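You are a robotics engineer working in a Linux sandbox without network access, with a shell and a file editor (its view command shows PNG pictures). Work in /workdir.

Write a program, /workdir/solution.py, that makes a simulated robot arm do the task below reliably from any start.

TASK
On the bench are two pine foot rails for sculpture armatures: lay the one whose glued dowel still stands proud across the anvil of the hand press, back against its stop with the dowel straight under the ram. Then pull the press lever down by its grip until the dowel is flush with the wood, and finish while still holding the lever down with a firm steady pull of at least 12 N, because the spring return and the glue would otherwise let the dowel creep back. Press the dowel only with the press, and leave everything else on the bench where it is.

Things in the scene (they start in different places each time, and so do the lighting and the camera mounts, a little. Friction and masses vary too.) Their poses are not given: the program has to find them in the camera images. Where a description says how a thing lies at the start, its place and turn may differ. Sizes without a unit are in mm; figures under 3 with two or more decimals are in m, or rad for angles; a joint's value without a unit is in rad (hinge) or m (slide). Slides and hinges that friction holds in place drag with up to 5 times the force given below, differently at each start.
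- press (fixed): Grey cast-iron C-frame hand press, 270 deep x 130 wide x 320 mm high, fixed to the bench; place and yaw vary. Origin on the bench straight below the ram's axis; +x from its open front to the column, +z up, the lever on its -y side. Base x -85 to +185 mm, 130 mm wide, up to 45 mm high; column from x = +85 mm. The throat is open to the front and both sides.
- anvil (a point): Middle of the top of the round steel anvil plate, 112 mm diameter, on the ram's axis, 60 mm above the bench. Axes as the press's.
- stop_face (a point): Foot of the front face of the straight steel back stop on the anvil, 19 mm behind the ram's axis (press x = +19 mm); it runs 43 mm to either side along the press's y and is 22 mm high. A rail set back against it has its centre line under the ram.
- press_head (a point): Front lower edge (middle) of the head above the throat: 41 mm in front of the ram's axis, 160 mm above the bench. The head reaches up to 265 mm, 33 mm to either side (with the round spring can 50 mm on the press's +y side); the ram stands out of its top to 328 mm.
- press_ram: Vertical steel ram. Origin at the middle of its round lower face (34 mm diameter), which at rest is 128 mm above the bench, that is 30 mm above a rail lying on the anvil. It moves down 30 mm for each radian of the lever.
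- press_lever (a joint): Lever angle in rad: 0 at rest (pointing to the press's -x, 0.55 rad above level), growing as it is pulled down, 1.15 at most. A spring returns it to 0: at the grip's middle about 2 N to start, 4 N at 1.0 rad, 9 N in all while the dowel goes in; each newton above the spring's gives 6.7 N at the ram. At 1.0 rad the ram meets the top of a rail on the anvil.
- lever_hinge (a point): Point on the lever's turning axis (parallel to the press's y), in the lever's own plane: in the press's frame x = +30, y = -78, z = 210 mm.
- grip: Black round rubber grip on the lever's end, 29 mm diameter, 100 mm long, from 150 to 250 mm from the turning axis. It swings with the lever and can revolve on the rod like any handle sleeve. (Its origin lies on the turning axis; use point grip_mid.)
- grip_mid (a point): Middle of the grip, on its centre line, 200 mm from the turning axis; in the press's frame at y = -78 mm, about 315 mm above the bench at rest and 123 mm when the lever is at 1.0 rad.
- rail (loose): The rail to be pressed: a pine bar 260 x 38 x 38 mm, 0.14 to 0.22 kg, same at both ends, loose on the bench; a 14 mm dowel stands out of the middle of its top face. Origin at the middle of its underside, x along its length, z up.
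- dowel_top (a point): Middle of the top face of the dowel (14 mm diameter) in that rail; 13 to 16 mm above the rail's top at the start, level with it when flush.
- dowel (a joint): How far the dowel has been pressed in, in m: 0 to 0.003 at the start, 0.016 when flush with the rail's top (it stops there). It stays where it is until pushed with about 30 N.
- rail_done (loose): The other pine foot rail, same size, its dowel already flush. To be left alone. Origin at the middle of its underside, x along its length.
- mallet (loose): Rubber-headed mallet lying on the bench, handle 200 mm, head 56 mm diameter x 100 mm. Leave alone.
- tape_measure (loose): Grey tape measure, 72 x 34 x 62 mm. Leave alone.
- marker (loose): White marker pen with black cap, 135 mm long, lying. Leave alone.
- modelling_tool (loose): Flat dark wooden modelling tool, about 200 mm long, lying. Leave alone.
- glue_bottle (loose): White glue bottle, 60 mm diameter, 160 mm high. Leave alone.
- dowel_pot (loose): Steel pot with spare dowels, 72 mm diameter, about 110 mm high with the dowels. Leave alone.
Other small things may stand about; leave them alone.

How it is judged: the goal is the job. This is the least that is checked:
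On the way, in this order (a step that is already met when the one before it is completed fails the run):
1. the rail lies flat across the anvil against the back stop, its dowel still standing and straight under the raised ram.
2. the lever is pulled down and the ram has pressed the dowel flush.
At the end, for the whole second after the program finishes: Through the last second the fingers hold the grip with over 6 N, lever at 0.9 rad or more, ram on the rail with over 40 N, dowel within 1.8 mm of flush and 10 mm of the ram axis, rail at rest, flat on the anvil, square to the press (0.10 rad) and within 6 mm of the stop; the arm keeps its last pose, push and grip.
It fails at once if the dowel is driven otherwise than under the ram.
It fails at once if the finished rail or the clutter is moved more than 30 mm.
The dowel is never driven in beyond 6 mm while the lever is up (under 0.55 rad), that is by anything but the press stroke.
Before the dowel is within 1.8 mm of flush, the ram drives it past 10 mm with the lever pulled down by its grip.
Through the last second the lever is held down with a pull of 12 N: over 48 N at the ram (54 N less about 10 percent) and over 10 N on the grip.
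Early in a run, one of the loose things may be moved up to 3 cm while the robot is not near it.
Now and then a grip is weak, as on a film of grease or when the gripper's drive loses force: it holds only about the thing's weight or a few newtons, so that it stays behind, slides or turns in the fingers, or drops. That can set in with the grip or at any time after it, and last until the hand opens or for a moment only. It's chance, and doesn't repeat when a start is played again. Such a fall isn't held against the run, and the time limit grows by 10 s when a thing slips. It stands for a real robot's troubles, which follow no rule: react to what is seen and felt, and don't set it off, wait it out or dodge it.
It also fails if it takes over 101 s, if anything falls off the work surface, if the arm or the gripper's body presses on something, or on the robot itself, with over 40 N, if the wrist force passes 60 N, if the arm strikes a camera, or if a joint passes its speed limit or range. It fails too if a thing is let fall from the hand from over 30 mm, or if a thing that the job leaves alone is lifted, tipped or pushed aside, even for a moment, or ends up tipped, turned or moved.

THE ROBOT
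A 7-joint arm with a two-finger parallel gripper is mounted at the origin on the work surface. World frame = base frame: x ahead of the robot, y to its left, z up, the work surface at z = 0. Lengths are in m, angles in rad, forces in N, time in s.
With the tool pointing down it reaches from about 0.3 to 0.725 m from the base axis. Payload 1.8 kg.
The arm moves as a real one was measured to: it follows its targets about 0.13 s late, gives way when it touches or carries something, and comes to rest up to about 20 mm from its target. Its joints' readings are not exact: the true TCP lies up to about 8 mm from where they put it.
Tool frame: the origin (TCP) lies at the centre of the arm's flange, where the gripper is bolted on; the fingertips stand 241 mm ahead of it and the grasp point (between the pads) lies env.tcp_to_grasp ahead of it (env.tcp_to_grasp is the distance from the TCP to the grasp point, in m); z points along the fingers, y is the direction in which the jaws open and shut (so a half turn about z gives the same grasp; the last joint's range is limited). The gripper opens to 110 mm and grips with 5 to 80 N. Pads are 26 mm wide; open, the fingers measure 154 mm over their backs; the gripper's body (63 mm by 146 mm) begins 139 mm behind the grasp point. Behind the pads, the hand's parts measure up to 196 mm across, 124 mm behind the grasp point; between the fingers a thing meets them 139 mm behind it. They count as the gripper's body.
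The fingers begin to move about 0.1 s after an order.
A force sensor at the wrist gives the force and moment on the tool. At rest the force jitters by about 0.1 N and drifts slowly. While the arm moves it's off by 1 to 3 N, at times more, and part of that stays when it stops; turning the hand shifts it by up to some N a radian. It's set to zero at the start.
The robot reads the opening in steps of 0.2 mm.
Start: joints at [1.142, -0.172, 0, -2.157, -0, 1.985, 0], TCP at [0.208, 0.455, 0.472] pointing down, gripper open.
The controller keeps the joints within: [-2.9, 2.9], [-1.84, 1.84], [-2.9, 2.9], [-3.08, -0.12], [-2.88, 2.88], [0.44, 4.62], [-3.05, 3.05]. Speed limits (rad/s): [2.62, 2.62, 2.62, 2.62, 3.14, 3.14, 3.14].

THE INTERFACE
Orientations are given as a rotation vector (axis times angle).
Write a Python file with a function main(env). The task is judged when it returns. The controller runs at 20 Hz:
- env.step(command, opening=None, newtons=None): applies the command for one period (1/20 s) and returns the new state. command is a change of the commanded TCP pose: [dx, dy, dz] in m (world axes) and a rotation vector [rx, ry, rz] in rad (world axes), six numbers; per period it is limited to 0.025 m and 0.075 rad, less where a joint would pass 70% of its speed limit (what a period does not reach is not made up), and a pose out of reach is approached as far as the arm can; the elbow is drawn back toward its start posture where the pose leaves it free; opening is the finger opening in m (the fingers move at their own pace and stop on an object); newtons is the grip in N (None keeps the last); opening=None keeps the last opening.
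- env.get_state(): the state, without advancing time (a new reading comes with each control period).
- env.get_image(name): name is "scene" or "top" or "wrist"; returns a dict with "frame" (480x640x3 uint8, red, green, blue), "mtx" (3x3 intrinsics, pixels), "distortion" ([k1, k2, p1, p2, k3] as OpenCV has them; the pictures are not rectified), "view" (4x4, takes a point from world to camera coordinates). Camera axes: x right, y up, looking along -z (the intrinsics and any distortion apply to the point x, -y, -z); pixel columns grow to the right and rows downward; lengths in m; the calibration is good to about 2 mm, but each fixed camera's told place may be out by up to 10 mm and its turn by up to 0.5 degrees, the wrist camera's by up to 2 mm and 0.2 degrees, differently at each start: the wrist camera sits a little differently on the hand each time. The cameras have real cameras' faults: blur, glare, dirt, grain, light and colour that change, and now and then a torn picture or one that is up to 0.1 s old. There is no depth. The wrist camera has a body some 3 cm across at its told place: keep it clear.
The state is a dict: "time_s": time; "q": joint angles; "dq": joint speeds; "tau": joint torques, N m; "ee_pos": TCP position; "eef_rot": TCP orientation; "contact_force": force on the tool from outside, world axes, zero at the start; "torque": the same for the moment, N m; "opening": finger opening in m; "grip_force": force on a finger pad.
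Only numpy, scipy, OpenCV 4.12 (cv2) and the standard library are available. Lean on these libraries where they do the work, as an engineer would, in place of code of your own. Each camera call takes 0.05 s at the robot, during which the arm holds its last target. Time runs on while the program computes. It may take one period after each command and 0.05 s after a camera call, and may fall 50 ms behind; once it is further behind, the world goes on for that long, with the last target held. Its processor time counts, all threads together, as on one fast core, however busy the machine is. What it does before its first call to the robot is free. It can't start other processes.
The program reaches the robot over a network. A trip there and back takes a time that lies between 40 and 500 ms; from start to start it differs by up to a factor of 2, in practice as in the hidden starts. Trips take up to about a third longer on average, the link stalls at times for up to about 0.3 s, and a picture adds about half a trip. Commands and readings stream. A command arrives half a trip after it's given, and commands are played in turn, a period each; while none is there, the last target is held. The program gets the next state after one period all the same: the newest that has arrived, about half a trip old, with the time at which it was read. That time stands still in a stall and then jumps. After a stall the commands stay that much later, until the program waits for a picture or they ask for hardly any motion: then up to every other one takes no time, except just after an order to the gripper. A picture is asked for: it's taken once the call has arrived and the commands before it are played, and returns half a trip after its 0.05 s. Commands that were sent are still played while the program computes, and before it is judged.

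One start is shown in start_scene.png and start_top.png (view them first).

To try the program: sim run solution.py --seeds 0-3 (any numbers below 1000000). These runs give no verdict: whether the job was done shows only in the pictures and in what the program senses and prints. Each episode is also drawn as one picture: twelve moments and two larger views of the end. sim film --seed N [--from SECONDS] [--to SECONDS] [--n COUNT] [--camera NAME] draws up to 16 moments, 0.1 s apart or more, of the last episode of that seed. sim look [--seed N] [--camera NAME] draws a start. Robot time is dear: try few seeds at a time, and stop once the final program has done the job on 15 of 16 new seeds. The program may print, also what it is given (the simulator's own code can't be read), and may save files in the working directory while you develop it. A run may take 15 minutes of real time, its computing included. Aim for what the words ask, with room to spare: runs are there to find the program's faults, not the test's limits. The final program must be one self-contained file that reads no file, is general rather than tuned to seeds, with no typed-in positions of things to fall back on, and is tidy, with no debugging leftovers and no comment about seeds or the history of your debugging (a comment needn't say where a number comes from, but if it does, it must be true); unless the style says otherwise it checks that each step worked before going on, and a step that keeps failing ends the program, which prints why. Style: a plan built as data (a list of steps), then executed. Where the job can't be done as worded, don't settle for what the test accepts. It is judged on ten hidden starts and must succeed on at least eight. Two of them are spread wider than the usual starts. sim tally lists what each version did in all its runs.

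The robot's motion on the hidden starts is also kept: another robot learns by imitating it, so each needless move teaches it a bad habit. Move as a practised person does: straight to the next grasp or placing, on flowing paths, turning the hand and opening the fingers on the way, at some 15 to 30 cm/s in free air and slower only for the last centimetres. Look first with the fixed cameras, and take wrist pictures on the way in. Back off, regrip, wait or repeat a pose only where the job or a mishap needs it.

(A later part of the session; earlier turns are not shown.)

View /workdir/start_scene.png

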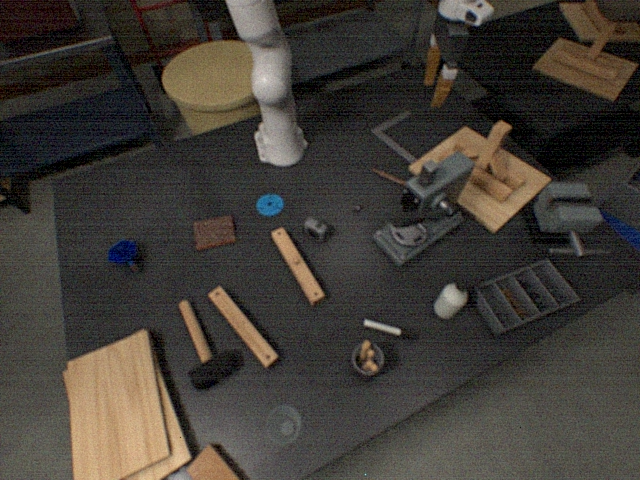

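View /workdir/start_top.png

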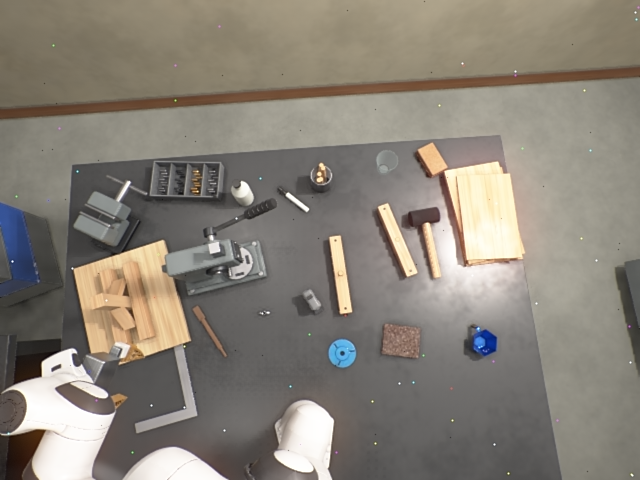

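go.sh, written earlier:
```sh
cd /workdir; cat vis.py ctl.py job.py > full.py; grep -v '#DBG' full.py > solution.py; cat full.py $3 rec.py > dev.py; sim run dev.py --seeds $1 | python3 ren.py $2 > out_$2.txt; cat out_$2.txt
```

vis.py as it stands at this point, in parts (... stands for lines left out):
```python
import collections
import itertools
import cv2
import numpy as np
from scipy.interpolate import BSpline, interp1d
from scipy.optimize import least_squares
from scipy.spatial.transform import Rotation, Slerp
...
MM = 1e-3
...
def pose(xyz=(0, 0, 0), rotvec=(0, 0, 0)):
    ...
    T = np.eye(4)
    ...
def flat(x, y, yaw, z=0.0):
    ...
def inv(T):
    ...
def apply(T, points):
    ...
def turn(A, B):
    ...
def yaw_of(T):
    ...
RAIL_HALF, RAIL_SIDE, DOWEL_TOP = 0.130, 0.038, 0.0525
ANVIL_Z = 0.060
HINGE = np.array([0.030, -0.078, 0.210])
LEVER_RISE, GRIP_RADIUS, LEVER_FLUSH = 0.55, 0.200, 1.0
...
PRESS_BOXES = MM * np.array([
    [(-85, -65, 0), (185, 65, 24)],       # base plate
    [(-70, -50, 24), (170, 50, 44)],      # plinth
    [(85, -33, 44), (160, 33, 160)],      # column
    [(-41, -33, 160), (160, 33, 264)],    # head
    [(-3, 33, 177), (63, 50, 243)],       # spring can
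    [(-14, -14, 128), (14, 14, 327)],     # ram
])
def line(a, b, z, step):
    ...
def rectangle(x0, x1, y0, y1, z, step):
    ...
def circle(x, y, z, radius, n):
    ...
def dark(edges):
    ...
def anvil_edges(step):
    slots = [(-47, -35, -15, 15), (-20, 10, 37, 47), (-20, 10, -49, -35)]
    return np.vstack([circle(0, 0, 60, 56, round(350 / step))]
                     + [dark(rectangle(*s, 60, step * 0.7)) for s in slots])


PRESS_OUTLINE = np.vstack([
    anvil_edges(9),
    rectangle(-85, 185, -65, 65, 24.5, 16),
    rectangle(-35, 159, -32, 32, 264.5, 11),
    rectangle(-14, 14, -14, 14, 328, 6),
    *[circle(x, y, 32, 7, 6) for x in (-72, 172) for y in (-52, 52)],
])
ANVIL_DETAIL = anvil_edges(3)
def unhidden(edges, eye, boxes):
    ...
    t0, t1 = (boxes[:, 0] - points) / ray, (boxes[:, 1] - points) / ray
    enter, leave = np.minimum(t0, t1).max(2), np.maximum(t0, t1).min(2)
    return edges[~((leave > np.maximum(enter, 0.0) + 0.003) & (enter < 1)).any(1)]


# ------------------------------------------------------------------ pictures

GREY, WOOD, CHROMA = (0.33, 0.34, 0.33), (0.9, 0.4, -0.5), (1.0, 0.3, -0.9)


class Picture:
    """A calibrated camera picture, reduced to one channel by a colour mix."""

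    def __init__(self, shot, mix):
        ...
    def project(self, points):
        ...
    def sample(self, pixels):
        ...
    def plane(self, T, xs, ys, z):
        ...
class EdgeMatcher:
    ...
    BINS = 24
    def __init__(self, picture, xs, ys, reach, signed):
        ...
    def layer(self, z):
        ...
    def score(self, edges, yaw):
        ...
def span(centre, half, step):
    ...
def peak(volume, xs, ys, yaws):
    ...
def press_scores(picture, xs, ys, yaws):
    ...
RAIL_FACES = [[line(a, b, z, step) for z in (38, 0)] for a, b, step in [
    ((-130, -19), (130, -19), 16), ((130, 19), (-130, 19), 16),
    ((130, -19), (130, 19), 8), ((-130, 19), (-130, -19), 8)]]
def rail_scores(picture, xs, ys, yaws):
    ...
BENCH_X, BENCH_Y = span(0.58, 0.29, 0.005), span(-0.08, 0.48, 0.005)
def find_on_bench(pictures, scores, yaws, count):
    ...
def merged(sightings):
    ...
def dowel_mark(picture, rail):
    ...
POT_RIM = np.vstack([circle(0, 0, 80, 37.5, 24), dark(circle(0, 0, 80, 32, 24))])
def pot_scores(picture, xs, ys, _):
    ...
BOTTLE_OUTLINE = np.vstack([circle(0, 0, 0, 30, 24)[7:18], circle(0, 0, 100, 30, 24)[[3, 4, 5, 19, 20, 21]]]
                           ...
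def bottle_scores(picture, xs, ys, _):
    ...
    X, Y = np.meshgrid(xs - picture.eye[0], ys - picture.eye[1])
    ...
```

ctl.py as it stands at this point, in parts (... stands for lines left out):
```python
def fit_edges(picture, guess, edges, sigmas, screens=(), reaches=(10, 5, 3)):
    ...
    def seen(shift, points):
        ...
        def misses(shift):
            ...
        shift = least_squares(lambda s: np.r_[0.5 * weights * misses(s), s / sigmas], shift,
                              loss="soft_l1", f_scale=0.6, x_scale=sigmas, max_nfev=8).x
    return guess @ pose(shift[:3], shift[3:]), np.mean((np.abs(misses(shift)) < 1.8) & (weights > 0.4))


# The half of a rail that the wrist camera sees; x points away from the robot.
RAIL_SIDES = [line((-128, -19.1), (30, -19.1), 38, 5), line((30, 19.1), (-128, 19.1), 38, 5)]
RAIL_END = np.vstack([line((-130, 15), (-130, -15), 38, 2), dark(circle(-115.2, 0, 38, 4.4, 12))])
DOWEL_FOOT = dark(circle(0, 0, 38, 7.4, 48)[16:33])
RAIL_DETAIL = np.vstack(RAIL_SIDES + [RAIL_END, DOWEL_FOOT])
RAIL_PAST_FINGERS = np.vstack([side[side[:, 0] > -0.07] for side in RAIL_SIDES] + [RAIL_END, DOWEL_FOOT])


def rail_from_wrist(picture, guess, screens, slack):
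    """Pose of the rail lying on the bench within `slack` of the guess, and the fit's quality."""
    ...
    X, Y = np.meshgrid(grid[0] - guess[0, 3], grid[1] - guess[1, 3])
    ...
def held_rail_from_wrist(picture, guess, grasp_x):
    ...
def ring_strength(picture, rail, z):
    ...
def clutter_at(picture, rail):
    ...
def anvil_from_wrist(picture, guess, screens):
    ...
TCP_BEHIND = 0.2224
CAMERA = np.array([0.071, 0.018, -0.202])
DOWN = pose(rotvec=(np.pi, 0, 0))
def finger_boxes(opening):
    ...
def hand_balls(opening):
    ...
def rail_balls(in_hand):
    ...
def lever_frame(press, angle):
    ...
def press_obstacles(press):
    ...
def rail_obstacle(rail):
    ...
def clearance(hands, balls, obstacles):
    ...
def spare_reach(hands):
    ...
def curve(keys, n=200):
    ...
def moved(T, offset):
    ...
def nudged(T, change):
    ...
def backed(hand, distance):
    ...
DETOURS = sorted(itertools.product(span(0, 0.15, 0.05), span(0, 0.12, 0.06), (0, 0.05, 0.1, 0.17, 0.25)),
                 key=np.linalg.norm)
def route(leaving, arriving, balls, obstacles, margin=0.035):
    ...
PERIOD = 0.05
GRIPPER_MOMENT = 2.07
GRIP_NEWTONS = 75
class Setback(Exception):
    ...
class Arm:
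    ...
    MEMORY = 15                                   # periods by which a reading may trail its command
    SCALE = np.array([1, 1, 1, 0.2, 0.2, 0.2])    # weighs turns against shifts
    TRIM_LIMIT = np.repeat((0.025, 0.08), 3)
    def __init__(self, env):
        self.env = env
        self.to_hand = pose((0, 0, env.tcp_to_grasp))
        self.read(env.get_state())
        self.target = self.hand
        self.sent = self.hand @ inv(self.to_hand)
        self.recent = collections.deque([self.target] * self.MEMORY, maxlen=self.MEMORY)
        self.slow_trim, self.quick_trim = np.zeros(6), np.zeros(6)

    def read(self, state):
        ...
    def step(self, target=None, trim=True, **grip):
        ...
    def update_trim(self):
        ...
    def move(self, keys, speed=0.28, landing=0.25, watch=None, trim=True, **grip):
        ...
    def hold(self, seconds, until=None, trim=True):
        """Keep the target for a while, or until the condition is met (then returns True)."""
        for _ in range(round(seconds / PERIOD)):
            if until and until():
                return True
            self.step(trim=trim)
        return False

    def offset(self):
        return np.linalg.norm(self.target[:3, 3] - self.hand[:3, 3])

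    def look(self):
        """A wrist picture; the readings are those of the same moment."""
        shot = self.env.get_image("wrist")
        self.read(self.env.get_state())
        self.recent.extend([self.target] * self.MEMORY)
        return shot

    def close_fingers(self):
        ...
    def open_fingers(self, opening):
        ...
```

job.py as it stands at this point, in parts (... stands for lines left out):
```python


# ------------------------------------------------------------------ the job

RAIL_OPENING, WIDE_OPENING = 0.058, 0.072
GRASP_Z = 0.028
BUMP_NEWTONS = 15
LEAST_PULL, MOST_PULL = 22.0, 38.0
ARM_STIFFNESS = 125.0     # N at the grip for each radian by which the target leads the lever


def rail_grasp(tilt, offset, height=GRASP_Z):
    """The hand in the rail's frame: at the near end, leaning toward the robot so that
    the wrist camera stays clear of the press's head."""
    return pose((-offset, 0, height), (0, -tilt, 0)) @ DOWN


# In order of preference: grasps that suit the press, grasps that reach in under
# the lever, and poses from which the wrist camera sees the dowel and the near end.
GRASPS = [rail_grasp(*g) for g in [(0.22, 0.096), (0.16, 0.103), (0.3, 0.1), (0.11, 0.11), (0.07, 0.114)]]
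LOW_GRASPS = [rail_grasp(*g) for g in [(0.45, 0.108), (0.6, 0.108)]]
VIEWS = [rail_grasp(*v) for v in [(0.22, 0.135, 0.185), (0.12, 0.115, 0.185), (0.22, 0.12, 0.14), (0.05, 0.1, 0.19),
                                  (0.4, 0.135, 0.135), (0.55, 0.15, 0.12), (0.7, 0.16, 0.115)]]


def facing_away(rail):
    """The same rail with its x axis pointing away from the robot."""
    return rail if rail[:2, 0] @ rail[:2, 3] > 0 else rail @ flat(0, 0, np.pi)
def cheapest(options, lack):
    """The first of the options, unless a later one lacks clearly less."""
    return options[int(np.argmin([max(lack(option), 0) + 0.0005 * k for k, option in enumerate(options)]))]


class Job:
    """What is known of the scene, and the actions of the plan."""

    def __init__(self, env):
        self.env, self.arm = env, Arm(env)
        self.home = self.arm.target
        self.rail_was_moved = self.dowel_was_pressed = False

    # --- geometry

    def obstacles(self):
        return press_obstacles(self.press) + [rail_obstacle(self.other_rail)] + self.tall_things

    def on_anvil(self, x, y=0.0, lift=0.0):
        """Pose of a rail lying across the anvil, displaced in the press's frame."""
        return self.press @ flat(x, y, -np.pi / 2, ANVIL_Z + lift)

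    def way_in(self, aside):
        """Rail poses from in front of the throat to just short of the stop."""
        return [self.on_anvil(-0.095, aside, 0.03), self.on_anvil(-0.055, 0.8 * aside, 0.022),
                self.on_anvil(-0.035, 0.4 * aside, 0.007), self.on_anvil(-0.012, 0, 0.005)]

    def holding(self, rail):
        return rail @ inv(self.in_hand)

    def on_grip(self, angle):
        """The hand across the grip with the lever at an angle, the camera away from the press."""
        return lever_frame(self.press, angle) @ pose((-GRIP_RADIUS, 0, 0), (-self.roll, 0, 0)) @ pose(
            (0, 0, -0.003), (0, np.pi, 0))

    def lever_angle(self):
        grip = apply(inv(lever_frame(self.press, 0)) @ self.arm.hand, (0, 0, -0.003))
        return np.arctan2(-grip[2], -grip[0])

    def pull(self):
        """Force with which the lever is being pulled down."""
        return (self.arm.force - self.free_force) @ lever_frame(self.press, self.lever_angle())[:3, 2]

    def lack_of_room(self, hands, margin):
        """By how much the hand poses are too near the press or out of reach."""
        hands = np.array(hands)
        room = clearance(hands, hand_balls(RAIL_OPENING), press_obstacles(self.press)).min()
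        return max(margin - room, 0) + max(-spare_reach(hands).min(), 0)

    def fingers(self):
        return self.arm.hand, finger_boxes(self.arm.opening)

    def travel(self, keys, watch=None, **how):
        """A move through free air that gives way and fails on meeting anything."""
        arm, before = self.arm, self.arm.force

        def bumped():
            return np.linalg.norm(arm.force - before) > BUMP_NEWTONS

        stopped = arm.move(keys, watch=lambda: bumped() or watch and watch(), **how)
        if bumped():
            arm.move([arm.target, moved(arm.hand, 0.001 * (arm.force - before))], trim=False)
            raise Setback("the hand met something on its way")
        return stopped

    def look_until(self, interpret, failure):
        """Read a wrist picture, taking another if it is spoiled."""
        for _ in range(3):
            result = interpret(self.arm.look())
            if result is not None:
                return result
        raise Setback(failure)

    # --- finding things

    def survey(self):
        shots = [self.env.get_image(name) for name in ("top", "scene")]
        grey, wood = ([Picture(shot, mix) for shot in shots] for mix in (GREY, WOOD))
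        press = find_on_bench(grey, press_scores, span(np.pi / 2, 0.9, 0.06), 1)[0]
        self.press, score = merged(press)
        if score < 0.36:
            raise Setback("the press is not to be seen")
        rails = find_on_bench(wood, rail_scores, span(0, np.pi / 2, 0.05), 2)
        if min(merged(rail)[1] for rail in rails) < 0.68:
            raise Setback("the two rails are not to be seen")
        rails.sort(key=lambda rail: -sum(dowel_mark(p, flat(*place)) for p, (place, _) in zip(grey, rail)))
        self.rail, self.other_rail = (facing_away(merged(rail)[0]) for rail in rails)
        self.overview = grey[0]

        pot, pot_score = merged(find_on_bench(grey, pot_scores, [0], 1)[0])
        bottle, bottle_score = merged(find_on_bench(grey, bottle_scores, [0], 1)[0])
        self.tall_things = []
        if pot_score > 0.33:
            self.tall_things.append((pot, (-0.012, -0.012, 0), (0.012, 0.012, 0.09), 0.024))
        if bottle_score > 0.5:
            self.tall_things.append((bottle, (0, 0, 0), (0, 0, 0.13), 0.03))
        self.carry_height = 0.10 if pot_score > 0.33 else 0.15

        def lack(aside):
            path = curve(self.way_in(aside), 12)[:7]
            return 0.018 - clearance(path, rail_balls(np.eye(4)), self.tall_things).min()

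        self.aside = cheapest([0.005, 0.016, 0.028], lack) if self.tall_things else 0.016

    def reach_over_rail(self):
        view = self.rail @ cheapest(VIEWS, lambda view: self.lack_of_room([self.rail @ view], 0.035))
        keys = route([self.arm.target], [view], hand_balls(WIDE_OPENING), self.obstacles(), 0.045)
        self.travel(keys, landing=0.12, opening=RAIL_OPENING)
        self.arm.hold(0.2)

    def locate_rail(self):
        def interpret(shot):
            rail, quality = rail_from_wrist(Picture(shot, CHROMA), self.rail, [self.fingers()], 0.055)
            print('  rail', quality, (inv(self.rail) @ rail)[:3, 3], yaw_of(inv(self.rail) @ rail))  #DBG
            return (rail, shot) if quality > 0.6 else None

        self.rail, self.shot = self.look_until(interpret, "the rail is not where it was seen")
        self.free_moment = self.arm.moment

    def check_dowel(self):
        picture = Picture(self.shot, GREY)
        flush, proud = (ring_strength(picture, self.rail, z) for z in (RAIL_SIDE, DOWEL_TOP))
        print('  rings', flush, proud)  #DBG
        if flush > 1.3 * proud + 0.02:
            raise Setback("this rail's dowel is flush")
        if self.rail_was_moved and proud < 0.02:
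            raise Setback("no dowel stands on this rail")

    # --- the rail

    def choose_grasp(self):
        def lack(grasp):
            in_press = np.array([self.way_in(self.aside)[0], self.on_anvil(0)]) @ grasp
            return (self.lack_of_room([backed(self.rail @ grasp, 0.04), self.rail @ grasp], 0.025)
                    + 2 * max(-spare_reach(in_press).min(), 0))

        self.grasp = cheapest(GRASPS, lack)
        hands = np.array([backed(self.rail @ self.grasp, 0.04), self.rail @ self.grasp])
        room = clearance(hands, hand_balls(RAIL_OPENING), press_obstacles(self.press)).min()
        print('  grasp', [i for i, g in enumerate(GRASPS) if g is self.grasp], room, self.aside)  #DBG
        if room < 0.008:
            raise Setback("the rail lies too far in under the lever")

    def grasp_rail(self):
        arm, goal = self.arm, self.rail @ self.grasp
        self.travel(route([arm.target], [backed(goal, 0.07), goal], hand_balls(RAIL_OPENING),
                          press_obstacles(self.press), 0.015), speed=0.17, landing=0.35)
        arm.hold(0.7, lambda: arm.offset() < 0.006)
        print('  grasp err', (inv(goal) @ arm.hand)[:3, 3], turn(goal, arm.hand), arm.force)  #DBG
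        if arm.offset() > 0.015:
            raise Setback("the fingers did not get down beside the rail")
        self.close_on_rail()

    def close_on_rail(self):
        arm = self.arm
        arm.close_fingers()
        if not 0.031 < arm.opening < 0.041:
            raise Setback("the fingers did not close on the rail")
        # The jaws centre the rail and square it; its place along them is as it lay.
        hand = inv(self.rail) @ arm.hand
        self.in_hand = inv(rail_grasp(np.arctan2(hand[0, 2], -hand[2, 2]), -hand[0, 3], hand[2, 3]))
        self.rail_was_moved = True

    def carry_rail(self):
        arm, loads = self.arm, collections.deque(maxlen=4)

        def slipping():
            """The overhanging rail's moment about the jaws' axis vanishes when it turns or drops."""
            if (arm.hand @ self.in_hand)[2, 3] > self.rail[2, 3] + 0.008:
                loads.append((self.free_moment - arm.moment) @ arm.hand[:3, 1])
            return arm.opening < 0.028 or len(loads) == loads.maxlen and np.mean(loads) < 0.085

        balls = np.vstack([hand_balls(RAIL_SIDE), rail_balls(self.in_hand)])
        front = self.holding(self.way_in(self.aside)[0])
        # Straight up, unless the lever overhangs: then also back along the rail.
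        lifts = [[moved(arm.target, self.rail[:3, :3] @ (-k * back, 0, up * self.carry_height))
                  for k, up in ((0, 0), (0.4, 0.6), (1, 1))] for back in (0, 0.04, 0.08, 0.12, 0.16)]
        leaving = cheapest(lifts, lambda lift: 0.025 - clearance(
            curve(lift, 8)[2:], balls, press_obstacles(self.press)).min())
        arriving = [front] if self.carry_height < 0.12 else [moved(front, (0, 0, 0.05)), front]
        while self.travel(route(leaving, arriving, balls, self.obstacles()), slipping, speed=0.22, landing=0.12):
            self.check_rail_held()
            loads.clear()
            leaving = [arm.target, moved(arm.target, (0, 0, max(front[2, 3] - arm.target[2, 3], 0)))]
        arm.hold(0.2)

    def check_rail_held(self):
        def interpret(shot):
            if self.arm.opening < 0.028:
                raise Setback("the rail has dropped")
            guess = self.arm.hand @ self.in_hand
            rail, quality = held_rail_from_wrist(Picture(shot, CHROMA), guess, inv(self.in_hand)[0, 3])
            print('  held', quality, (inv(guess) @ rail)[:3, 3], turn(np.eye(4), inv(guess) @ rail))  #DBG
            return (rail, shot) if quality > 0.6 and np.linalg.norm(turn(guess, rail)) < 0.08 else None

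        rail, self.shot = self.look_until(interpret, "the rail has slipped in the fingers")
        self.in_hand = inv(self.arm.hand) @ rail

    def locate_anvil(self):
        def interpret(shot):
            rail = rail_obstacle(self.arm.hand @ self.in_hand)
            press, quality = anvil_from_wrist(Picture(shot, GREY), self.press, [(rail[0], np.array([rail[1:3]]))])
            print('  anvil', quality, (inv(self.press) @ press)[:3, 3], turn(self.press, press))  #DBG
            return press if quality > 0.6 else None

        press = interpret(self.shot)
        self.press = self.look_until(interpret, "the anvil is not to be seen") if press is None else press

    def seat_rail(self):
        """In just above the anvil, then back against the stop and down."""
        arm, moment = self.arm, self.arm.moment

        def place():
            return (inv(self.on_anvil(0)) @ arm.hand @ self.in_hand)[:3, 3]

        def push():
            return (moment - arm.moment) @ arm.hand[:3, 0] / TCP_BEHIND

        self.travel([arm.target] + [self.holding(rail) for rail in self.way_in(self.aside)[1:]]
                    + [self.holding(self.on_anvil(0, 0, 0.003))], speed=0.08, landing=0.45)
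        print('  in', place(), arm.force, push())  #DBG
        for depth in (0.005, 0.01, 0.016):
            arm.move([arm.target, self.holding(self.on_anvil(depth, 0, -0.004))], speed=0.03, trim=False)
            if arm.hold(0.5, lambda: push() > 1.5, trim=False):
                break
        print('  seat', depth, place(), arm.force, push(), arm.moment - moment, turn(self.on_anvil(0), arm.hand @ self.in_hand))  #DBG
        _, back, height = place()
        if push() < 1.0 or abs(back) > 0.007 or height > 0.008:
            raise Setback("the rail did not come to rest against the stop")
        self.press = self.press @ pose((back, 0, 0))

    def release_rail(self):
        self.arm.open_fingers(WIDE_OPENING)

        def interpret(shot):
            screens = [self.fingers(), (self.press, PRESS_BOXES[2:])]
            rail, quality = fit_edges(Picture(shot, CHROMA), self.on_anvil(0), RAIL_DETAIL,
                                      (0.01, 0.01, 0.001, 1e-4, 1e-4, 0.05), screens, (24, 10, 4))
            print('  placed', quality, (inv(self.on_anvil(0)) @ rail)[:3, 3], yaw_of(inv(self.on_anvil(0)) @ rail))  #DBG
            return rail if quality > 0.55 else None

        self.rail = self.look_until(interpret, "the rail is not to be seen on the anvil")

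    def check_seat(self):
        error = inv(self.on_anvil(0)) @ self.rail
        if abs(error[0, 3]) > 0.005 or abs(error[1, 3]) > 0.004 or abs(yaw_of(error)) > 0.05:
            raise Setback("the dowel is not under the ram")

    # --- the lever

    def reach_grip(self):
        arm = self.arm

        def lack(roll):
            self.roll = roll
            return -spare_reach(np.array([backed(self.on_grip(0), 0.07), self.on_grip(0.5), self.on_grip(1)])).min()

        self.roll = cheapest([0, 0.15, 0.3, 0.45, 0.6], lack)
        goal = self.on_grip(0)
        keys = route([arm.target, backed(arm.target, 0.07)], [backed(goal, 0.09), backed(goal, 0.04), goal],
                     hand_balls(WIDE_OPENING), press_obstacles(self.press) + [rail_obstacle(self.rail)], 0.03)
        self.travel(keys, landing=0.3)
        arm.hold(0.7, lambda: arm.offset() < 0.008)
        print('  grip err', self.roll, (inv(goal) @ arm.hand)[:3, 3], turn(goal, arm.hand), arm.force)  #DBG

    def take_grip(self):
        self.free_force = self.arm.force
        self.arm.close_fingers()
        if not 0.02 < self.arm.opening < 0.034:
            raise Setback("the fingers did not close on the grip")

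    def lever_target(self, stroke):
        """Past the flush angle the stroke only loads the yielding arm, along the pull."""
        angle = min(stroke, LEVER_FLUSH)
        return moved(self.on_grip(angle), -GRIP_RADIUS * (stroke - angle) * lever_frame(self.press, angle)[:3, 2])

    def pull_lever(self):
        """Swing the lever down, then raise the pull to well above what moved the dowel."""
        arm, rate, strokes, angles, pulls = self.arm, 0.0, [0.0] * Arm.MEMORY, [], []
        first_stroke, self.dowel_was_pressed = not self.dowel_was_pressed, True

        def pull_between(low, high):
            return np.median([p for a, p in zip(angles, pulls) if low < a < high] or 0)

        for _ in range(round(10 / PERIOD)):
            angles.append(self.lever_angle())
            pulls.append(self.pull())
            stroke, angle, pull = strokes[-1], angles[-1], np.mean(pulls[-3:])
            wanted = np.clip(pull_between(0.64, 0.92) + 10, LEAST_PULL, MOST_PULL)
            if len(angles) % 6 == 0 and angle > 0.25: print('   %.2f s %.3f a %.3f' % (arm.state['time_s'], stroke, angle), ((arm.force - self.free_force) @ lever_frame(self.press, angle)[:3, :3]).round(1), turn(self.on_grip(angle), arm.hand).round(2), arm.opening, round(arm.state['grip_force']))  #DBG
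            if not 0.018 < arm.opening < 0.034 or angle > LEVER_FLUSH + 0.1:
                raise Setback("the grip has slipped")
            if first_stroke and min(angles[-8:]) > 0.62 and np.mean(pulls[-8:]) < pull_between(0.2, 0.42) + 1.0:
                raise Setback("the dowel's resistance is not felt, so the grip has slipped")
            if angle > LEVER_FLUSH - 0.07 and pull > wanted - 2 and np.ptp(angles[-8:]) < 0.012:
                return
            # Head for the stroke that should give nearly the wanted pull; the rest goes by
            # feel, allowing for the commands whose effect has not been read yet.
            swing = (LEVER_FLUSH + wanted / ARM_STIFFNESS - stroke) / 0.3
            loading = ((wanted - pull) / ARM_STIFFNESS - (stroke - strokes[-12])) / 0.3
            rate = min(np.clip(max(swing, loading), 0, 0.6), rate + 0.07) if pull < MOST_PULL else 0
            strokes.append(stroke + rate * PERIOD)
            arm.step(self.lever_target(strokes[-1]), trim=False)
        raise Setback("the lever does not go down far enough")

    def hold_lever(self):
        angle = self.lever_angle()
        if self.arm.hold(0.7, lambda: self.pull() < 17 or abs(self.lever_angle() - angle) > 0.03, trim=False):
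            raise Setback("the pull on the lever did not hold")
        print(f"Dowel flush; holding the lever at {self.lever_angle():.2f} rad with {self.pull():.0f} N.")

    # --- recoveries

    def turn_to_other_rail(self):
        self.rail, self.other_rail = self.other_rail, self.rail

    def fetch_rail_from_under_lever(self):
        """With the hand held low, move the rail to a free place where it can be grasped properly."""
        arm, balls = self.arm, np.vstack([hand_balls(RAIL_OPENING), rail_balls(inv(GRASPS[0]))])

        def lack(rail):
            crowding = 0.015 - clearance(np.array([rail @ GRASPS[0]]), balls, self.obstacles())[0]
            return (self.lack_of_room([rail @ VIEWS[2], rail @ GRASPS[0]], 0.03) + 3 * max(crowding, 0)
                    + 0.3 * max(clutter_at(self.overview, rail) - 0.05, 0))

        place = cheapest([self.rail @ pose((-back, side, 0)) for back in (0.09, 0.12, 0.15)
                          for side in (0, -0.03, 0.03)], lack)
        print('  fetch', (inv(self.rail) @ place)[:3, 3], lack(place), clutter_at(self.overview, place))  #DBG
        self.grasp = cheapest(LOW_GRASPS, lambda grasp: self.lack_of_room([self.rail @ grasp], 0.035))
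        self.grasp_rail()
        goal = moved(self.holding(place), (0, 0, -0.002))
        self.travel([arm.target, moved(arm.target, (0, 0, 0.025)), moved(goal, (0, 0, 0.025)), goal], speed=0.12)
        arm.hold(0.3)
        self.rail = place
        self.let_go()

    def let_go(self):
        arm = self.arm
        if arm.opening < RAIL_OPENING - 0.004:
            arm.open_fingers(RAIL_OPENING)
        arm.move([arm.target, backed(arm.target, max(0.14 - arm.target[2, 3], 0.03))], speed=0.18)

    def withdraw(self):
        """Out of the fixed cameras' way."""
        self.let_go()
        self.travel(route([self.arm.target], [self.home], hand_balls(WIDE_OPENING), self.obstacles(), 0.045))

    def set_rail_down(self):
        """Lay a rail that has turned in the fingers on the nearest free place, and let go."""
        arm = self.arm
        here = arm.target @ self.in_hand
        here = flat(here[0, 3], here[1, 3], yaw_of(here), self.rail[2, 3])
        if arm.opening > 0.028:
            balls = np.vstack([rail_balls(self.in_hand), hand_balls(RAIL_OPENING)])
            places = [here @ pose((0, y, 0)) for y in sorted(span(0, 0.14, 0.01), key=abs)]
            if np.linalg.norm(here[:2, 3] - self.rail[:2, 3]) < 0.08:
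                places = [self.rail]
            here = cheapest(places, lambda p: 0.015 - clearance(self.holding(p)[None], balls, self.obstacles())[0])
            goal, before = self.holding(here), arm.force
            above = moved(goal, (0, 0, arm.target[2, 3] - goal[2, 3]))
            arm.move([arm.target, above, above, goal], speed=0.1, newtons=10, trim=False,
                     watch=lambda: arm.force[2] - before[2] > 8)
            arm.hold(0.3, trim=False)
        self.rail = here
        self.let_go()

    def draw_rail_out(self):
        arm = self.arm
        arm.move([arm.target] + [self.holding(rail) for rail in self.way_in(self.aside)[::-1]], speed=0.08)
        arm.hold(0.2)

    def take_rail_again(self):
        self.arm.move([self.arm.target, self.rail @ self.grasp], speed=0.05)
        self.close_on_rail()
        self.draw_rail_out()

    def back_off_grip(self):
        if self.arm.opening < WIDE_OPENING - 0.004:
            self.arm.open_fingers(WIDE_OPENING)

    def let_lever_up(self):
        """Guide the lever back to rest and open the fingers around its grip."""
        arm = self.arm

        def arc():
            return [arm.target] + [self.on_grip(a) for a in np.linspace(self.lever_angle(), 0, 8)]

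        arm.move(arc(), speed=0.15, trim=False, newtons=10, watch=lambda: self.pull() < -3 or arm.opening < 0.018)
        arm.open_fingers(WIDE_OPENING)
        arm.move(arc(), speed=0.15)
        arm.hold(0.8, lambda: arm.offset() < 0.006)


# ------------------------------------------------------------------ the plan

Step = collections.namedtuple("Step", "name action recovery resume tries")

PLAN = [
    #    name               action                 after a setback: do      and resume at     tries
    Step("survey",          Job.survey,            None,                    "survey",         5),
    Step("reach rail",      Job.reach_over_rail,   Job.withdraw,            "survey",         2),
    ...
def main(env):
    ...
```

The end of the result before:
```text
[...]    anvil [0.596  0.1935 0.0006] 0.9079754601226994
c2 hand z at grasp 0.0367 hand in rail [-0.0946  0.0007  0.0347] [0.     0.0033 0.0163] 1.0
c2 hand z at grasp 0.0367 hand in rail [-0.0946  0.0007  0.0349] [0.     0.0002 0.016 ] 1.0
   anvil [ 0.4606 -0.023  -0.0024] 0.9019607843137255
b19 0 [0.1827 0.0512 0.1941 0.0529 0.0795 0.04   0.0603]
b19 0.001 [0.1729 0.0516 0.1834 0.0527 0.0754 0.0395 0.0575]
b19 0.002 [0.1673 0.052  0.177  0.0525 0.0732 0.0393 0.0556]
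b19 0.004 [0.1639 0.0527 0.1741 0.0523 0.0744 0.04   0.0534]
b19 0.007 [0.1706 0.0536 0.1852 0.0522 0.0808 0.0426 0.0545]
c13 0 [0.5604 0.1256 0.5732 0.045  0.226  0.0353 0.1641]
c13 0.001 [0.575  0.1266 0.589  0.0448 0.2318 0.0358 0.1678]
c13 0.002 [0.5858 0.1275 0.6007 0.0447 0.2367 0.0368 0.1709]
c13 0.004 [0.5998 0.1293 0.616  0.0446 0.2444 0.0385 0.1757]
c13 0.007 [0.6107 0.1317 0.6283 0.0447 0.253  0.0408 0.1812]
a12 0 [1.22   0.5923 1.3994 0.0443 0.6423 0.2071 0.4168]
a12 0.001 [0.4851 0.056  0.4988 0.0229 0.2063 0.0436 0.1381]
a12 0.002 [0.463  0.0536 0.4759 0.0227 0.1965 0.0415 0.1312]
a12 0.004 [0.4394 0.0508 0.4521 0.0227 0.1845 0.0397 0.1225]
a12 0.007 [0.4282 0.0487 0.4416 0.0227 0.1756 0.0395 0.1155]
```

```bash
cd /workdir; python3 - <<'E'
v=open('vis.py').read()
v=v.replace("""    slots = [(-47, -35, -15, 15), (-20, 10, 37, 47), (-20, 10, -49, -35)]
    return np.vstack([circle(0, 0, 60, 56, round(350 / step))]""",'''    """The plate's bevelled rim and its three dark slots."""
    slots = [(-46.2, -34.3, -15, 15), (-19.5, 10.2, 36.5, 46.4), (-19.5, 10.2, -48.4, -34.6)]
    return np.vstack([circle(0, 0, 60, 55.4, round(350 / step))]''')
v=v.replace("GREY, WOOD, CHROMA = (0.33, 0.34, 0.33), (0.9, 0.4, -0.5), (1.0, 0.3, -0.9)","""GREY = (0.33, 0.34, 0.33)
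WOOD, CHROMA = (0.9, 0.4, -0.5), (1.0, 0.3, -0.9)    # pine against the bench, and against steel
BLUISH = (0.0, 0.3, 0.7)                             # the last to be overexposed on pine""")
open('vis.py','w').write(v)
c=open('ctl.py').read()
c=c.replace("19.1","19.25").replace("line((-130, 15), (-130, -15), 38, 2), dark(circle(-115.2,","line((-130.3, 15), (-130.3, -15), 38, 2), dark(circle(-115.3,").replace("38, 7.4, 48","38, 7.1, 48")
c=c.replace('''        self.target = self.hand
        self.sent''','''        self.camera_mount = env.get_image("wrist")["view"] @ self.hand
        self.target = self.hand
        self.sent''')
c=c.replace('''        """A wrist picture; the readings are those of the same moment."""
        shot = self.env.get_image("wrist")
        self.read(self.env.get_state())
''','''        """A wrist picture; `hand` becomes the pose that it was taken from."""
        shot = self.env.get_image("wrist")
        self.read(self.env.get_state())
        self.hand = inv(shot["view"]) @ self.camera_mount
''')
c=c.replace('''    def offset(self):
        return np.linalg.norm(self.target[:3, 3] - self.hand[:3, 3])
''','''    def near(self, tolerances):
        """Whether the hand is at its target to within these distances along its own axes."""
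        return (np.abs((inv(self.target) @ self.hand)[:3, 3]) < tolerances).all()
''')
open('ctl.py','w').write(c)

j=open('job.py').read()
j=j.replace("GRASP_Z = 0.028","GRASP_Z = 0.027")
j=j.replace("[(0.45, 0.108), (0.6, 0.108)]","[(0.3, 0.116), (0.38, 0.116), (0.48, 0.116)]").replace("self.lack_of_room([self.rail @ grasp], 0.035)","self.lack_of_room([self.rail @ grasp], 0.016)")
j=j.replace("(0.4, 0.135, 0.135), (0.55, 0.15, 0.12), (0.7, 0.16, 0.115)]]","(0.32, 0.17, 0.17), (0.35, 0.2, 0.17), (0.45, 0.22, 0.17)]]")
a=j.index("    def look_until"); b=j.index("    # --- finding things")
j=j[:a]+'''    def look_for(self, interpret, failure, shot=None):
        """The pose that `interpret` finds in a wrist picture. A poor fit calls for another picture."""
        best, best_quality = None, 0.55
        for _ in range(3):
            self.shot, shot = shot or self.arm.look(), None
            found, quality = interpret(self.shot)
            print('   ', failure, round(quality, 2))  #DBG
            if quality > best_quality:
                best, best_quality = found, quality
            if quality > 0.75:
                break
        if best is None:
            raise Setback(failure)
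        return best

'''+j[b:]
a=j.index("    def locate_rail"); b=j.index("    # --- the rail")
j=j[:a]+'''    def locate_rail(self):
        old = self.rail  #DBG
        self.rail = self.look_for(
            lambda shot: rail_from_wrist(Picture(shot, CHROMA), self.rail, [self.fingers()], 0.055),
            "the rail is not where it was seen")
        print('  rail', (inv(old) @ self.rail)[:3, 3], yaw_of(inv(old) @ self.rail))  #DBG
        self.free_moment = self.arm.moment

    def check_dowel(self):
        picture = Picture(self.shot, BLUISH)
        flush, proud = (ring_strength(picture, self.rail, z) for z in (RAIL_SIDE, DOWEL_TOP))
        print('  rings', flush, proud)  #DBG
        if flush > 1.3 * proud + 0.02:
            raise Setback("this rail's dowel is flush")
        if self.rail_was_moved and proud < 0.015:
            raise Setback("no dowel stands on this rail")

'''+j[b:]
j=j.replace("        arm.hold(0.7, lambda: arm.offset() < 0.006)\n","        arm.hold(0.6, lambda: arm.near((0.01, 0.005, 0.005)))\n        arm.hold(2.0, lambda: arm.near((0.012, 0.009, 0.008)))\n")
j=j.replace("if arm.offset() > 0.015:","if not arm.near((0.012, 0.009, 0.008)):")
j=j.replace("arm.hold(0.7, lambda: arm.offset() < 0.008)","arm.hold(2.0, lambda: arm.near((0.012, 0.012, 0.007)))")
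j=j.replace("arm.hold(0.8, lambda: arm.offset() < 0.006)","arm.hold(2.0, lambda: arm.near((0.012, 0.012, 0.007)))")
a=j.index("    def check_rail_held"); b=j.index("    def check_seat")
j=j[:a]+'''    def check_rail_held(self):
        def interpret(shot):
            if self.arm.opening < 0.028:
                raise Setback("the rail has dropped")
            guess = self.arm.hand @ self.in_hand
            rail, quality = held_rail_from_wrist(Picture(shot, CHROMA), guess, inv(self.in_hand)[0, 3])
            print('  held', (inv(rail) @ self.arm.hand)[:3, 3], (inv(guess) @ rail)[:3, 3], turn(np.eye(4), inv(guess) @ rail))  #DBG
            return inv(self.arm.hand) @ rail, quality * (np.linalg.norm(turn(guess, rail)) < 0.08)

        self.in_hand = self.look_for(interpret, "the rail has slipped in the fingers")

    def locate_anvil(self):
        def interpret(shot):
            rail, low, high, _ = rail_obstacle(self.arm.hand @ self.in_hand)
            return anvil_from_wrist(Picture(shot, GREY), self.press, [(rail, np.array([(low, high)]))])

        old = self.press  #DBG
        self.press = self.look_for(interpret, "the anvil is not to be seen", self.shot)
        print('  anvil', (inv(old) @ self.press)[:3, 3], turn(old, self.press))  #DBG

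    def seat_rail(self):
        """In just above the anvil, then back against the stop and down."""
        arm, moment = self.arm, self.arm.moment

        def place():
            return (inv(self.on_anvil(0, self.shy)) @ arm.hand @ self.in_hand)[:3, 3]

        def push():
            return (moment - arm.moment) @ arm.hand[:3, 0] / TCP_BEHIND

        rails = self.way_in(self.aside)[1:] + [self.on_anvil(0.001, self.shy, 0.004)]
        self.travel([arm.target] + [self.holding(rail) for rail in rails], speed=0.08, landing=0.45)
        print('  in', place(), arm.force, push())  #DBG
        arm.hold(0.9, lambda: abs(place()[0]) < 0.003 and place()[1] > -0.012)
        print('  at', place(), arm.force, push())  #DBG
        for depth in (0.006, 0.011, 0.017):
            arm.move([arm.target, self.holding(self.on_anvil(depth, self.shy, -0.002))], speed=0.03, trim=False)
            if arm.hold(0.5, lambda: push() > 1.5 and place()[1] > -0.005, trim=False):
                break
        print('  seat', depth, place(), arm.force, push(), arm.moment - moment, turn(self.on_anvil(0), arm.hand @ self.in_hand))  #DBG
        _, back, height = place()
        if push() < 1.0 or abs(back) > 0.007 or height > 0.009:
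            raise Setback("the rail did not come to rest against the stop")

    def release_rail(self):
        def interpret(shot):
            return fit_edges(Picture(shot, CHROMA), self.on_anvil(0), RAIL_DETAIL, (0.01, 0.01, 0.001, 1e-4, 1e-4, 0.05),
                             [self.fingers(), (self.press, PRESS_BOXES[2:])], (24, 10, 4))

        self.arm.open_fingers(WIDE_OPENING)
        self.rail = self.look_for(interpret, "the rail is not to be seen on the anvil")
        print('  placed', (inv(self.on_anvil(0)) @ self.rail)[:3, 3], yaw_of(inv(self.on_anvil(0)) @ self.rail))  #DBG

'''+j[b:]
j=j.replace("abs(error[0, 3]) > 0.005 or abs(error[1, 3]) > 0.004","abs(error[0, 3]) > 0.0065 or abs(error[1, 3]) > 0.005")
j=j.replace("self.on_anvil(-0.035, 0.4 * aside, 0.007), self.on_anvil(-0.012, 0, 0.005)]","self.on_anvil(-0.035, max(0.4 * aside, self.shy), 0.007), self.on_anvil(-0.012, self.shy, 0.005)]")
a=j.index("        pot, pot_score"); b=j.index("    def reach_over_rail")
j=j[:a]+'''    def find_tall_things(self):
        """The pot and the bottle are higher than the rail is carried."""
        pot, pot_score = merged(find_on_bench(self.overviews, pot_scores, [0], 1)[0])
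        bottle, bottle_score = merged(find_on_bench(self.overviews, bottle_scores, [0], 1)[0])
        self.tall_things = []
        if pot_score > 0.33:
            self.tall_things.append((pot, (-0.012, -0.012, 0), (0.012, 0.012, 0.09), 0.024))
        if bottle_score > 0.5:
            self.tall_things.append((bottle, (0, 0, 0), (0, 0, 0.13), 0.03))
        self.carry_height = 0.10 if pot_score > 0.33 else 0.15

        def room(rails):
            return clearance(rails, rail_balls(np.eye(4)), self.tall_things).min() if self.tall_things else 1.0

        # The rail keeps toward the robot while its far end passes them, and ends a little
        # shy of the middle if one stands right beside its place.
        gap = room(self.on_anvil(0)[None])
        if gap < -0.02:
            raise Setback("the bottle or the pot stands where the rail has to lie, and is to be left alone")
        self.shy = np.clip(0.004 - gap, 0, 0.004)
        self.aside = cheapest([0.005, 0.016, 0.028], lambda aside: 0.018 - room(curve(self.way_in(aside), 12)[:7]))

'''+j[b:]
j=j.replace("        self.overview = grey[0]\n","        self.overviews = grey\n").replace("clutter_at(self.overview,","clutter_at(self.overviews[0],")
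j=j.replace('''    Step("reach rail", ''','''    Step("find tall things", Job.find_tall_things, None,                    "survey",         3),
    Step("reach rail", ''')
j=j.replace("swing = (LEVER_FLUSH + wanted","swing = (LEVER_FLUSH + 0.025 + wanted")
open('job.py','w').write(j)
E
bash go.sh 100-103 d; sim tally | tail -2
```

```text
seed 100: ran (23.29 s, 0.65 s of it while the program computed)
  peaks (forces smoothed over 0.04 s; joint_speed as a share of its limit): {'wrist_N': 22.65, 'joint_speed': 0.38}
  printed:
    0.0 survey
    0.0 find tall things
    0.0 reach rail
    4.8 locate rail
        the rail is not where it was seen 1.0
      rail [0.0157 0.0261 0.0037] -0.007758084180627315
    5.2 check dowel
      rings 0.045848973 0.123341426
    5.2 choose grasp
      grasp [0] 0.08676394616091049 0.005
    5.2 grasp rail
      grasp err [-0.0007  0.0019 -0.0042] [-0.0025  0.0048  0.0002] [-0.83    0.6993  0.2918]
    7.4 carry rail
    9.2 check hold
      held [-0.0944  0.0002  0.0303] [-0.0005  0.0004 -0.0016] [-0.      0.      0.0066]
        the rail has slipped in the fingers 1.0
    9.6 locate anvil
        the anvil is not to be seen 0.96
      anvil [ 0.0113 -0.0044  0.0032] [ 0.     -0.     -0.0137]
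    9.6 seat rail
      in [-0.0004 -0.0168  0.0045] [-1.4494  1.57   -2.4949] -0.30987056069053726
      at [ 0.0003 -0.0118  0.0052] [-1.5385  0.7641 -1.6721] -0.1992157945039469
      seat 0.011 [-0.0028  0.0002 -0.    ] [-1.7435  0.066  -1.783 ] 1.5118422707413286 [-0.2744  0.1114 -0.232 ] [-0.0025  0.0016 -0.0011]
    12.7 release rail
        the rail is not to be seen on the anvil 1.0
      placed [-0.0022  0.0004 -0.0005] -0.012354289032342
    13.4 check seat
    13.4 reach grip
      grip err 0.15 [ 0.0012 -0.0064 -0.0029] [-0.0012  0.0101  0.0001] [-1.1294  1.9062  0.1461]
    17.0 take grip
    17.5 pull lever
       18.68 s 0.576 a 0.340 [1.  2.8 2.3] [-0.02  0.01 -0.01] 0.02538 75
       18.98 s 0.756 a 0.514 [1.8 1.1 2.8] [-0.01  0.   -0.  ] 0.02538 75
       19.28 s 0.936 a 0.629 [0.6 0.  6.3] [ 0.05 -0.04  0.  ] 0.02538 75
       19.57 s 1.100 a 0.792 [ 0.6 -1.6  4.9] [ 0.05 -0.04 -0.  ] 0.02538 75
       19.88 s 1.167 a 0.973 [1.4 1.9 9.9] [ 0.   -0.03 -0.01] 0.02538 75
       20.17 s 1.190 a 1.025 [ 2.8  6.7 16.3] [-0.04 -0.01 -0.01] 0.02538 75
       20.47 s 1.198 a 1.026 [ 2.1  6.  17.9] [-0.04 -0.01 -0.01] 0.02538 75
       20.78 s 1.207 a 1.026 [ 2.3  6.7 19.2] [-0.04 -0.02 -0.01] 0.02538 75
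    21.0 hold lever
    Dowel flush; holding the lever at 1.03 rad with 21 N.
seed 101: ran (34.23 s, 0.62 s of it while the program computed)
  peaks (forces smoothed over 0.04 s; joint_speed as a share of its limit): {'wrist_N': 23.37, 'joint_speed': 0.47}
  printed:
    0.0 survey
    0.0 find tall things
    0.0 reach rail
    5.3 locate rail
        the rail is not where it was seen 1.0
      rail [-0.0218  0.0004  0.0041] -0.011978322868839649
    5.7 check dowel
      rings 0.044426102 0.08559773
    5.7 choose grasp
      grasp [0] 0.3105899047770786 0.005
    5.7 grasp rail
      grasp err [ 0.0003 -0.0035 -0.0039] [-0.0014  0.0042  0.0042] [ 1.6407  0.0464 -0.4758]
    8.0 carry rail
    10.7 check hold
      held [-0.0978  0.0005  0.0316] [-0.0019 -0.     -0.0106] [-0.      0.088   0.0052]
        the rail has slipped in the fingers 0.0
      held [-0.0978  0.0006  0.0315] [-0.0019 -0.0001 -0.0105] [-0.      0.0871  0.0049]
        the rail has slipped in the fingers 0.0
      held [-0.0979  0.0005  0.0318] [-0.0019 -0.     -0.0107] [-0.      0.0869  0.0049]
        the rail has slipped in the fingers 0.0
    Setback at 'check hold': the rail has slipped in the fingers.
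    14.7 reach rail
    15.6 locate rail
        the rail is not where it was seen 1.0
      rail [-0.0002 -0.0035  0.0004] -0.017186368155449983
    16.0 check dowel
      rings 0.023317972 0.074470066
    16.0 choose grasp
      grasp [1] 0.027576844546331462 0.005
    16.0 grasp rail
      grasp err [-0.0002 -0.0004 -0.0072] [0.     0.004  0.0004] [2.0327 0.1695 0.99  ]
    18.6 carry rail
    19.8 check hold
      held [-0.1043  0.0006  0.0356] [-0.0006 -0.0008 -0.0052] [-0.      0.0285 -0.0024]
        the rail has slipped in the fingers 1.0
    20.2 locate anvil
        the anvil is not to be seen 1.0
      anvil [ 0.0045 -0.0032  0.0034] [ 0.     -0.     -0.0087]
    20.2 seat rail
      in [-0.0076 -0.0182  0.0037] [ 1.1795  0.8067 -1.4918] -0.18049805558795998
      at [-0.0029 -0.006   0.0033] [ 1.3662  0.1592 -1.3705] -0.08775847179752327
      seat 0.011 [-0.0002  0.0004 -0.0005] [ 1.4328 -1.4485 -1.7683] 1.7332003362298716 [-0.3669  0.0697 -0.1545] [-0.0027  0.0011 -0.0021]
    23.5 release rail
        the rail is not to be seen on the anvil 1.0
      placed [-0.0003  0.0001 -0.0006] -0.0074873123809824325
    24.3 check seat
    24.3 reach grip
      grip err 0 [ 0.0003 -0.0113 -0.0069] [-0.0083  0.0134  0.003 ] [ 1.9244 -2.988   0.7723]
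    27.8 take grip
    28.3 pull lever
       29.48 s 0.576 a 0.275 [-2.5  1.3  1.8] [-0.01  0.   -0.01] 0.022372 75
       29.77 s 0.756 a 0.448 [ 0.6 -0.9  2.5] [-0.   -0.   -0.01] 0.022372 75
       30.04 s 0.936 a 0.553 [ 0.1 -1.3  6.2] [ 0.05 -0.02 -0.01] 0.022372 75
       30.38 s 1.100 a 0.743 [ 0.1 -0.7  5.7] [ 0.06 -0.03 -0.01] 0.022372 75
       30.62 s 1.167 a 0.895 [ 2.9 -1.5  6.3] [ 0.05 -0.03 -0.01] 0.022372 75
       30.98 s 1.190 a 1.014 [ 1.4  3.5 12.4] [-0.04 -0.02 -0.01] 0.022372 75
       31.28 s 1.203 a 1.017 [ 1.1  3.9 16.7] [-0.04 -0.03 -0.01] 0.022372 75
       31.57 s 1.216 a 1.018 [ 1.3  4.6 18.5] [-0.03 -0.03 -0.01] 0.022372 75
       31.85 s 1.219 a 1.018 [ 1.2  5.4 20.3] [-0.03 -0.03 -0.01] 0.022372 75
    31.9 hold lever
    Dowel flush; holding the lever at 1.02 rad with 21 N.
seed 102: ran (25.81 s, 0.62 s of it while the program computed)
  peaks (forces smoothed over 0.04 s; joint_speed as a share of its limit): {'wrist_N': 23.28, 'joint_speed': 0.43}
  printed:
    0.0 survey
    0.0 find tall things
    0.0 reach rail
    5.6 locate rail
        the rail is not where it was seen 0.95
      rail [-0.0183 -0.0086 -0.0004] -0.005436958664369547
    6.0 check dowel
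      rings 0.035687268 0.10017965
    6.0 choose grasp
      grasp [0] 0.3299838536268986 0.005
    6.0 grasp rail
      grasp err [-0.0063 -0.0019 -0.0041] [-0.0051  0.0206 -0.0003] [-0.0076  0.2587 -0.4822]
    8.8 carry rail
    11.7 check hold
      held [-0.096   0.0001  0.0241] [0.0004 0.0011 0.0005] [-0.     -0.001   0.0124]
        the rail has slipped in the fingers 1.0
    12.4 locate anvil
        the anvil is not to be seen 0.91
      anvil [-0.0016 -0.0033  0.0016] [ 0.     -0.     -0.0006]
    12.4 seat rail
      in [-0.0018 -0.0181  0.0042] [ 0.284   0.1606 -1.7856] -0.07107844452377457
      at [-0.0011 -0.0115  0.0055] [ 1.2653  0.4339 -1.6215] 0.016702241229988573
      seat 0.006 [-0.0016 -0.0002  0.0015] [ 0.045  -1.0217 -0.5814] 2.62575889377006 [-0.5242 -0.0351 -0.3668] [-0.0034  0.0008 -0.0003]
    14.8 release rail
        the rail is not to be seen on the anvil 1.0
      placed [-0.0014 -0.0005 -0.0028] -0.010320659342867933
    15.6 check seat
    15.6 reach grip
      grip err 0.15 [-0.0004 -0.0055 -0.0037] [ 0.0047  0.0139 -0.0005] [ 1.0618 -0.5702 -0.3121]
    19.2 take grip
    19.8 pull lever
       20.96 s 0.576 a 0.292 [2.6 5.9 3.3] [-0.03  0.01 -0.01] 0.02538 75
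       21.26 s 0.756 a 0.463 [0.5 2.4 1.8] [-0.02  0.   -0.  ] 0.02538 75
       21.52 s 0.936 a 0.589 [2.9 1.7 5.3] [ 0.01 -0.02  0.  ] 0.02538 75
       21.87 s 1.100 a 0.754 [2.7 2.2 6.2] [ 0.05 -0.03  0.  ] 0.02538 75
       22.16 s 1.167 a 0.939 [4.  1.6 8.5] [ 0.02 -0.03 -0.  ] 0.02538 75
       22.46 s 1.190 a 1.031 [ 2.9  4.8 11.4] [-0.05 -0.01 -0.01] 0.02538 75
       22.77 s 1.202 a 1.034 [ 3.9  6.7 16.6] [-0.05 -0.01 -0.01] 0.02538 75
       23.03 s 1.216 a 1.035 [ 4.1  7.4 17.8] [-0.05 -0.01 -0.01] 0.02538 75
       23.32 s 1.221 a 1.035 [ 4.3  8.4 19.9] [-0.05 -0.02 -0.01] 0.02538 75
    23.5 hold lever
    Dowel flush; holding the lever at 1.04 rad with 21 N.
seed 103: ran (24.68 s, 0.42 s of it while the program computed)
  peaks (forces smoothed over 0.04 s; joint_speed as a share of its limit): {'wrist_N': 22.68, 'joint_speed': 0.4}
  printed:
    0.0 survey
    0.0 find tall things
    0.0 reach rail
    4.5 locate rail
        the rail is not where it was seen 0.97
      rail [-0.0139 -0.0128  0.0044] -0.004771192131627011
    4.9 check dowel
      rings 0.096544035 0.1281741
    4.9 choose grasp
      grasp [0] 0.14238411080309674 0.005
    4.9 grasp rail
      grasp err [-0.0005 -0.0038 -0.0047] [0.0039 0.0067 0.0038] [-0.5905 -0.9329 -0.1221]
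    7.4 carry rail
    9.7 check hold
      held [-0.0965  0.0013  0.0334] [-0.0001 -0.0018 -0.0042] [-0.      0.0166 -0.0046]
        the rail has slipped in the fingers 1.0
    10.2 locate anvil
        the anvil is not to be seen 0.88
      anvil [-0.0073 -0.004   0.0025] [ 0.    -0.    -0.007]
    10.2 seat rail
      in [-0.0043 -0.018   0.0019] [-0.749  -0.9694 -1.9829] -0.1795666614725773
      at [-0.0025 -0.0081  0.0044] [-0.37   -0.9459 -1.7576] -0.03251866428066029
      seat 0.011 [ 0.001   0.0012 -0.0001] [-0.4398 -2.0973 -0.8292] 1.8787547423817816 [-0.3709 -0.0361 -0.2395] [-0.0006 -0.0032 -0.0018]
    13.7 release rail
        the rail is not to be seen on the anvil 0.99
      placed [ 0.0014  0.0006 -0.0003] -0.009335398063020419
    14.5 check seat
    14.5 reach grip
      grip err 0 [-0.0077 -0.003  -0.007 ] [ 0.0303  0.0284 -0.0071] [-1.6786 -0.6793 -0.3542]
    18.0 take grip
    18.5 pull lever
       19.98 s 0.756 a 0.393 [ 3.3 -0.3  2.4] [ 0.01 -0.   -0.  ] 0.02538 75
       20.24 s 0.936 a 0.539 [ 2.4 -0.5  1.4] [ 0.02 -0.01 -0.  ] 0.02538 75
       20.57 s 1.100 a 0.705 [ 0.2 -0.6  6.2] [ 0.05 -0.01 -0.  ] 0.02538 75
       20.89 s 1.167 a 0.904 [4.1 0.6 8.8] [ 0.03 -0.03 -0.01] 0.02538 75
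       21.18 s 1.190 a 1.015 [ 2.8  1.3 11.2] [-0.04 -0.03 -0.01] 0.02538 75
       21.48 s 1.201 a 1.019 [ 2.9  3.7 16. ] [-0.04 -0.03 -0.01] 0.02538 75
       21.78 s 1.221 a 1.020 [ 2.7  4.  16.8] [-0.04 -0.03 -0.01] 0.02538 75
       22.08 s 1.231 a 1.021 [ 3.3  4.9 18.9] [-0.04 -0.03 -0.01] 0.02538 75
    22.2 hold lever
    Dowel flush; holding the lever at 1.02 rad with 22 N.
seed 100 drawn, picture: /workdir/pics/film_59_100.png
seed 101 drawn, picture: /workdir/pics/film_59_101.png
seed 102 drawn, picture: /workdir/pics/film_59_102.png
seed 103 drawn, picture: /workdir/pics/film_59_103.png
4 run
version 7, dev.py: 4 runs, on seeds 100-103; peak wrist force 23 N, highest fall 2 mm, largest shift of a thing to be left alone 9 mm
The program as it stands hasn't run.
```

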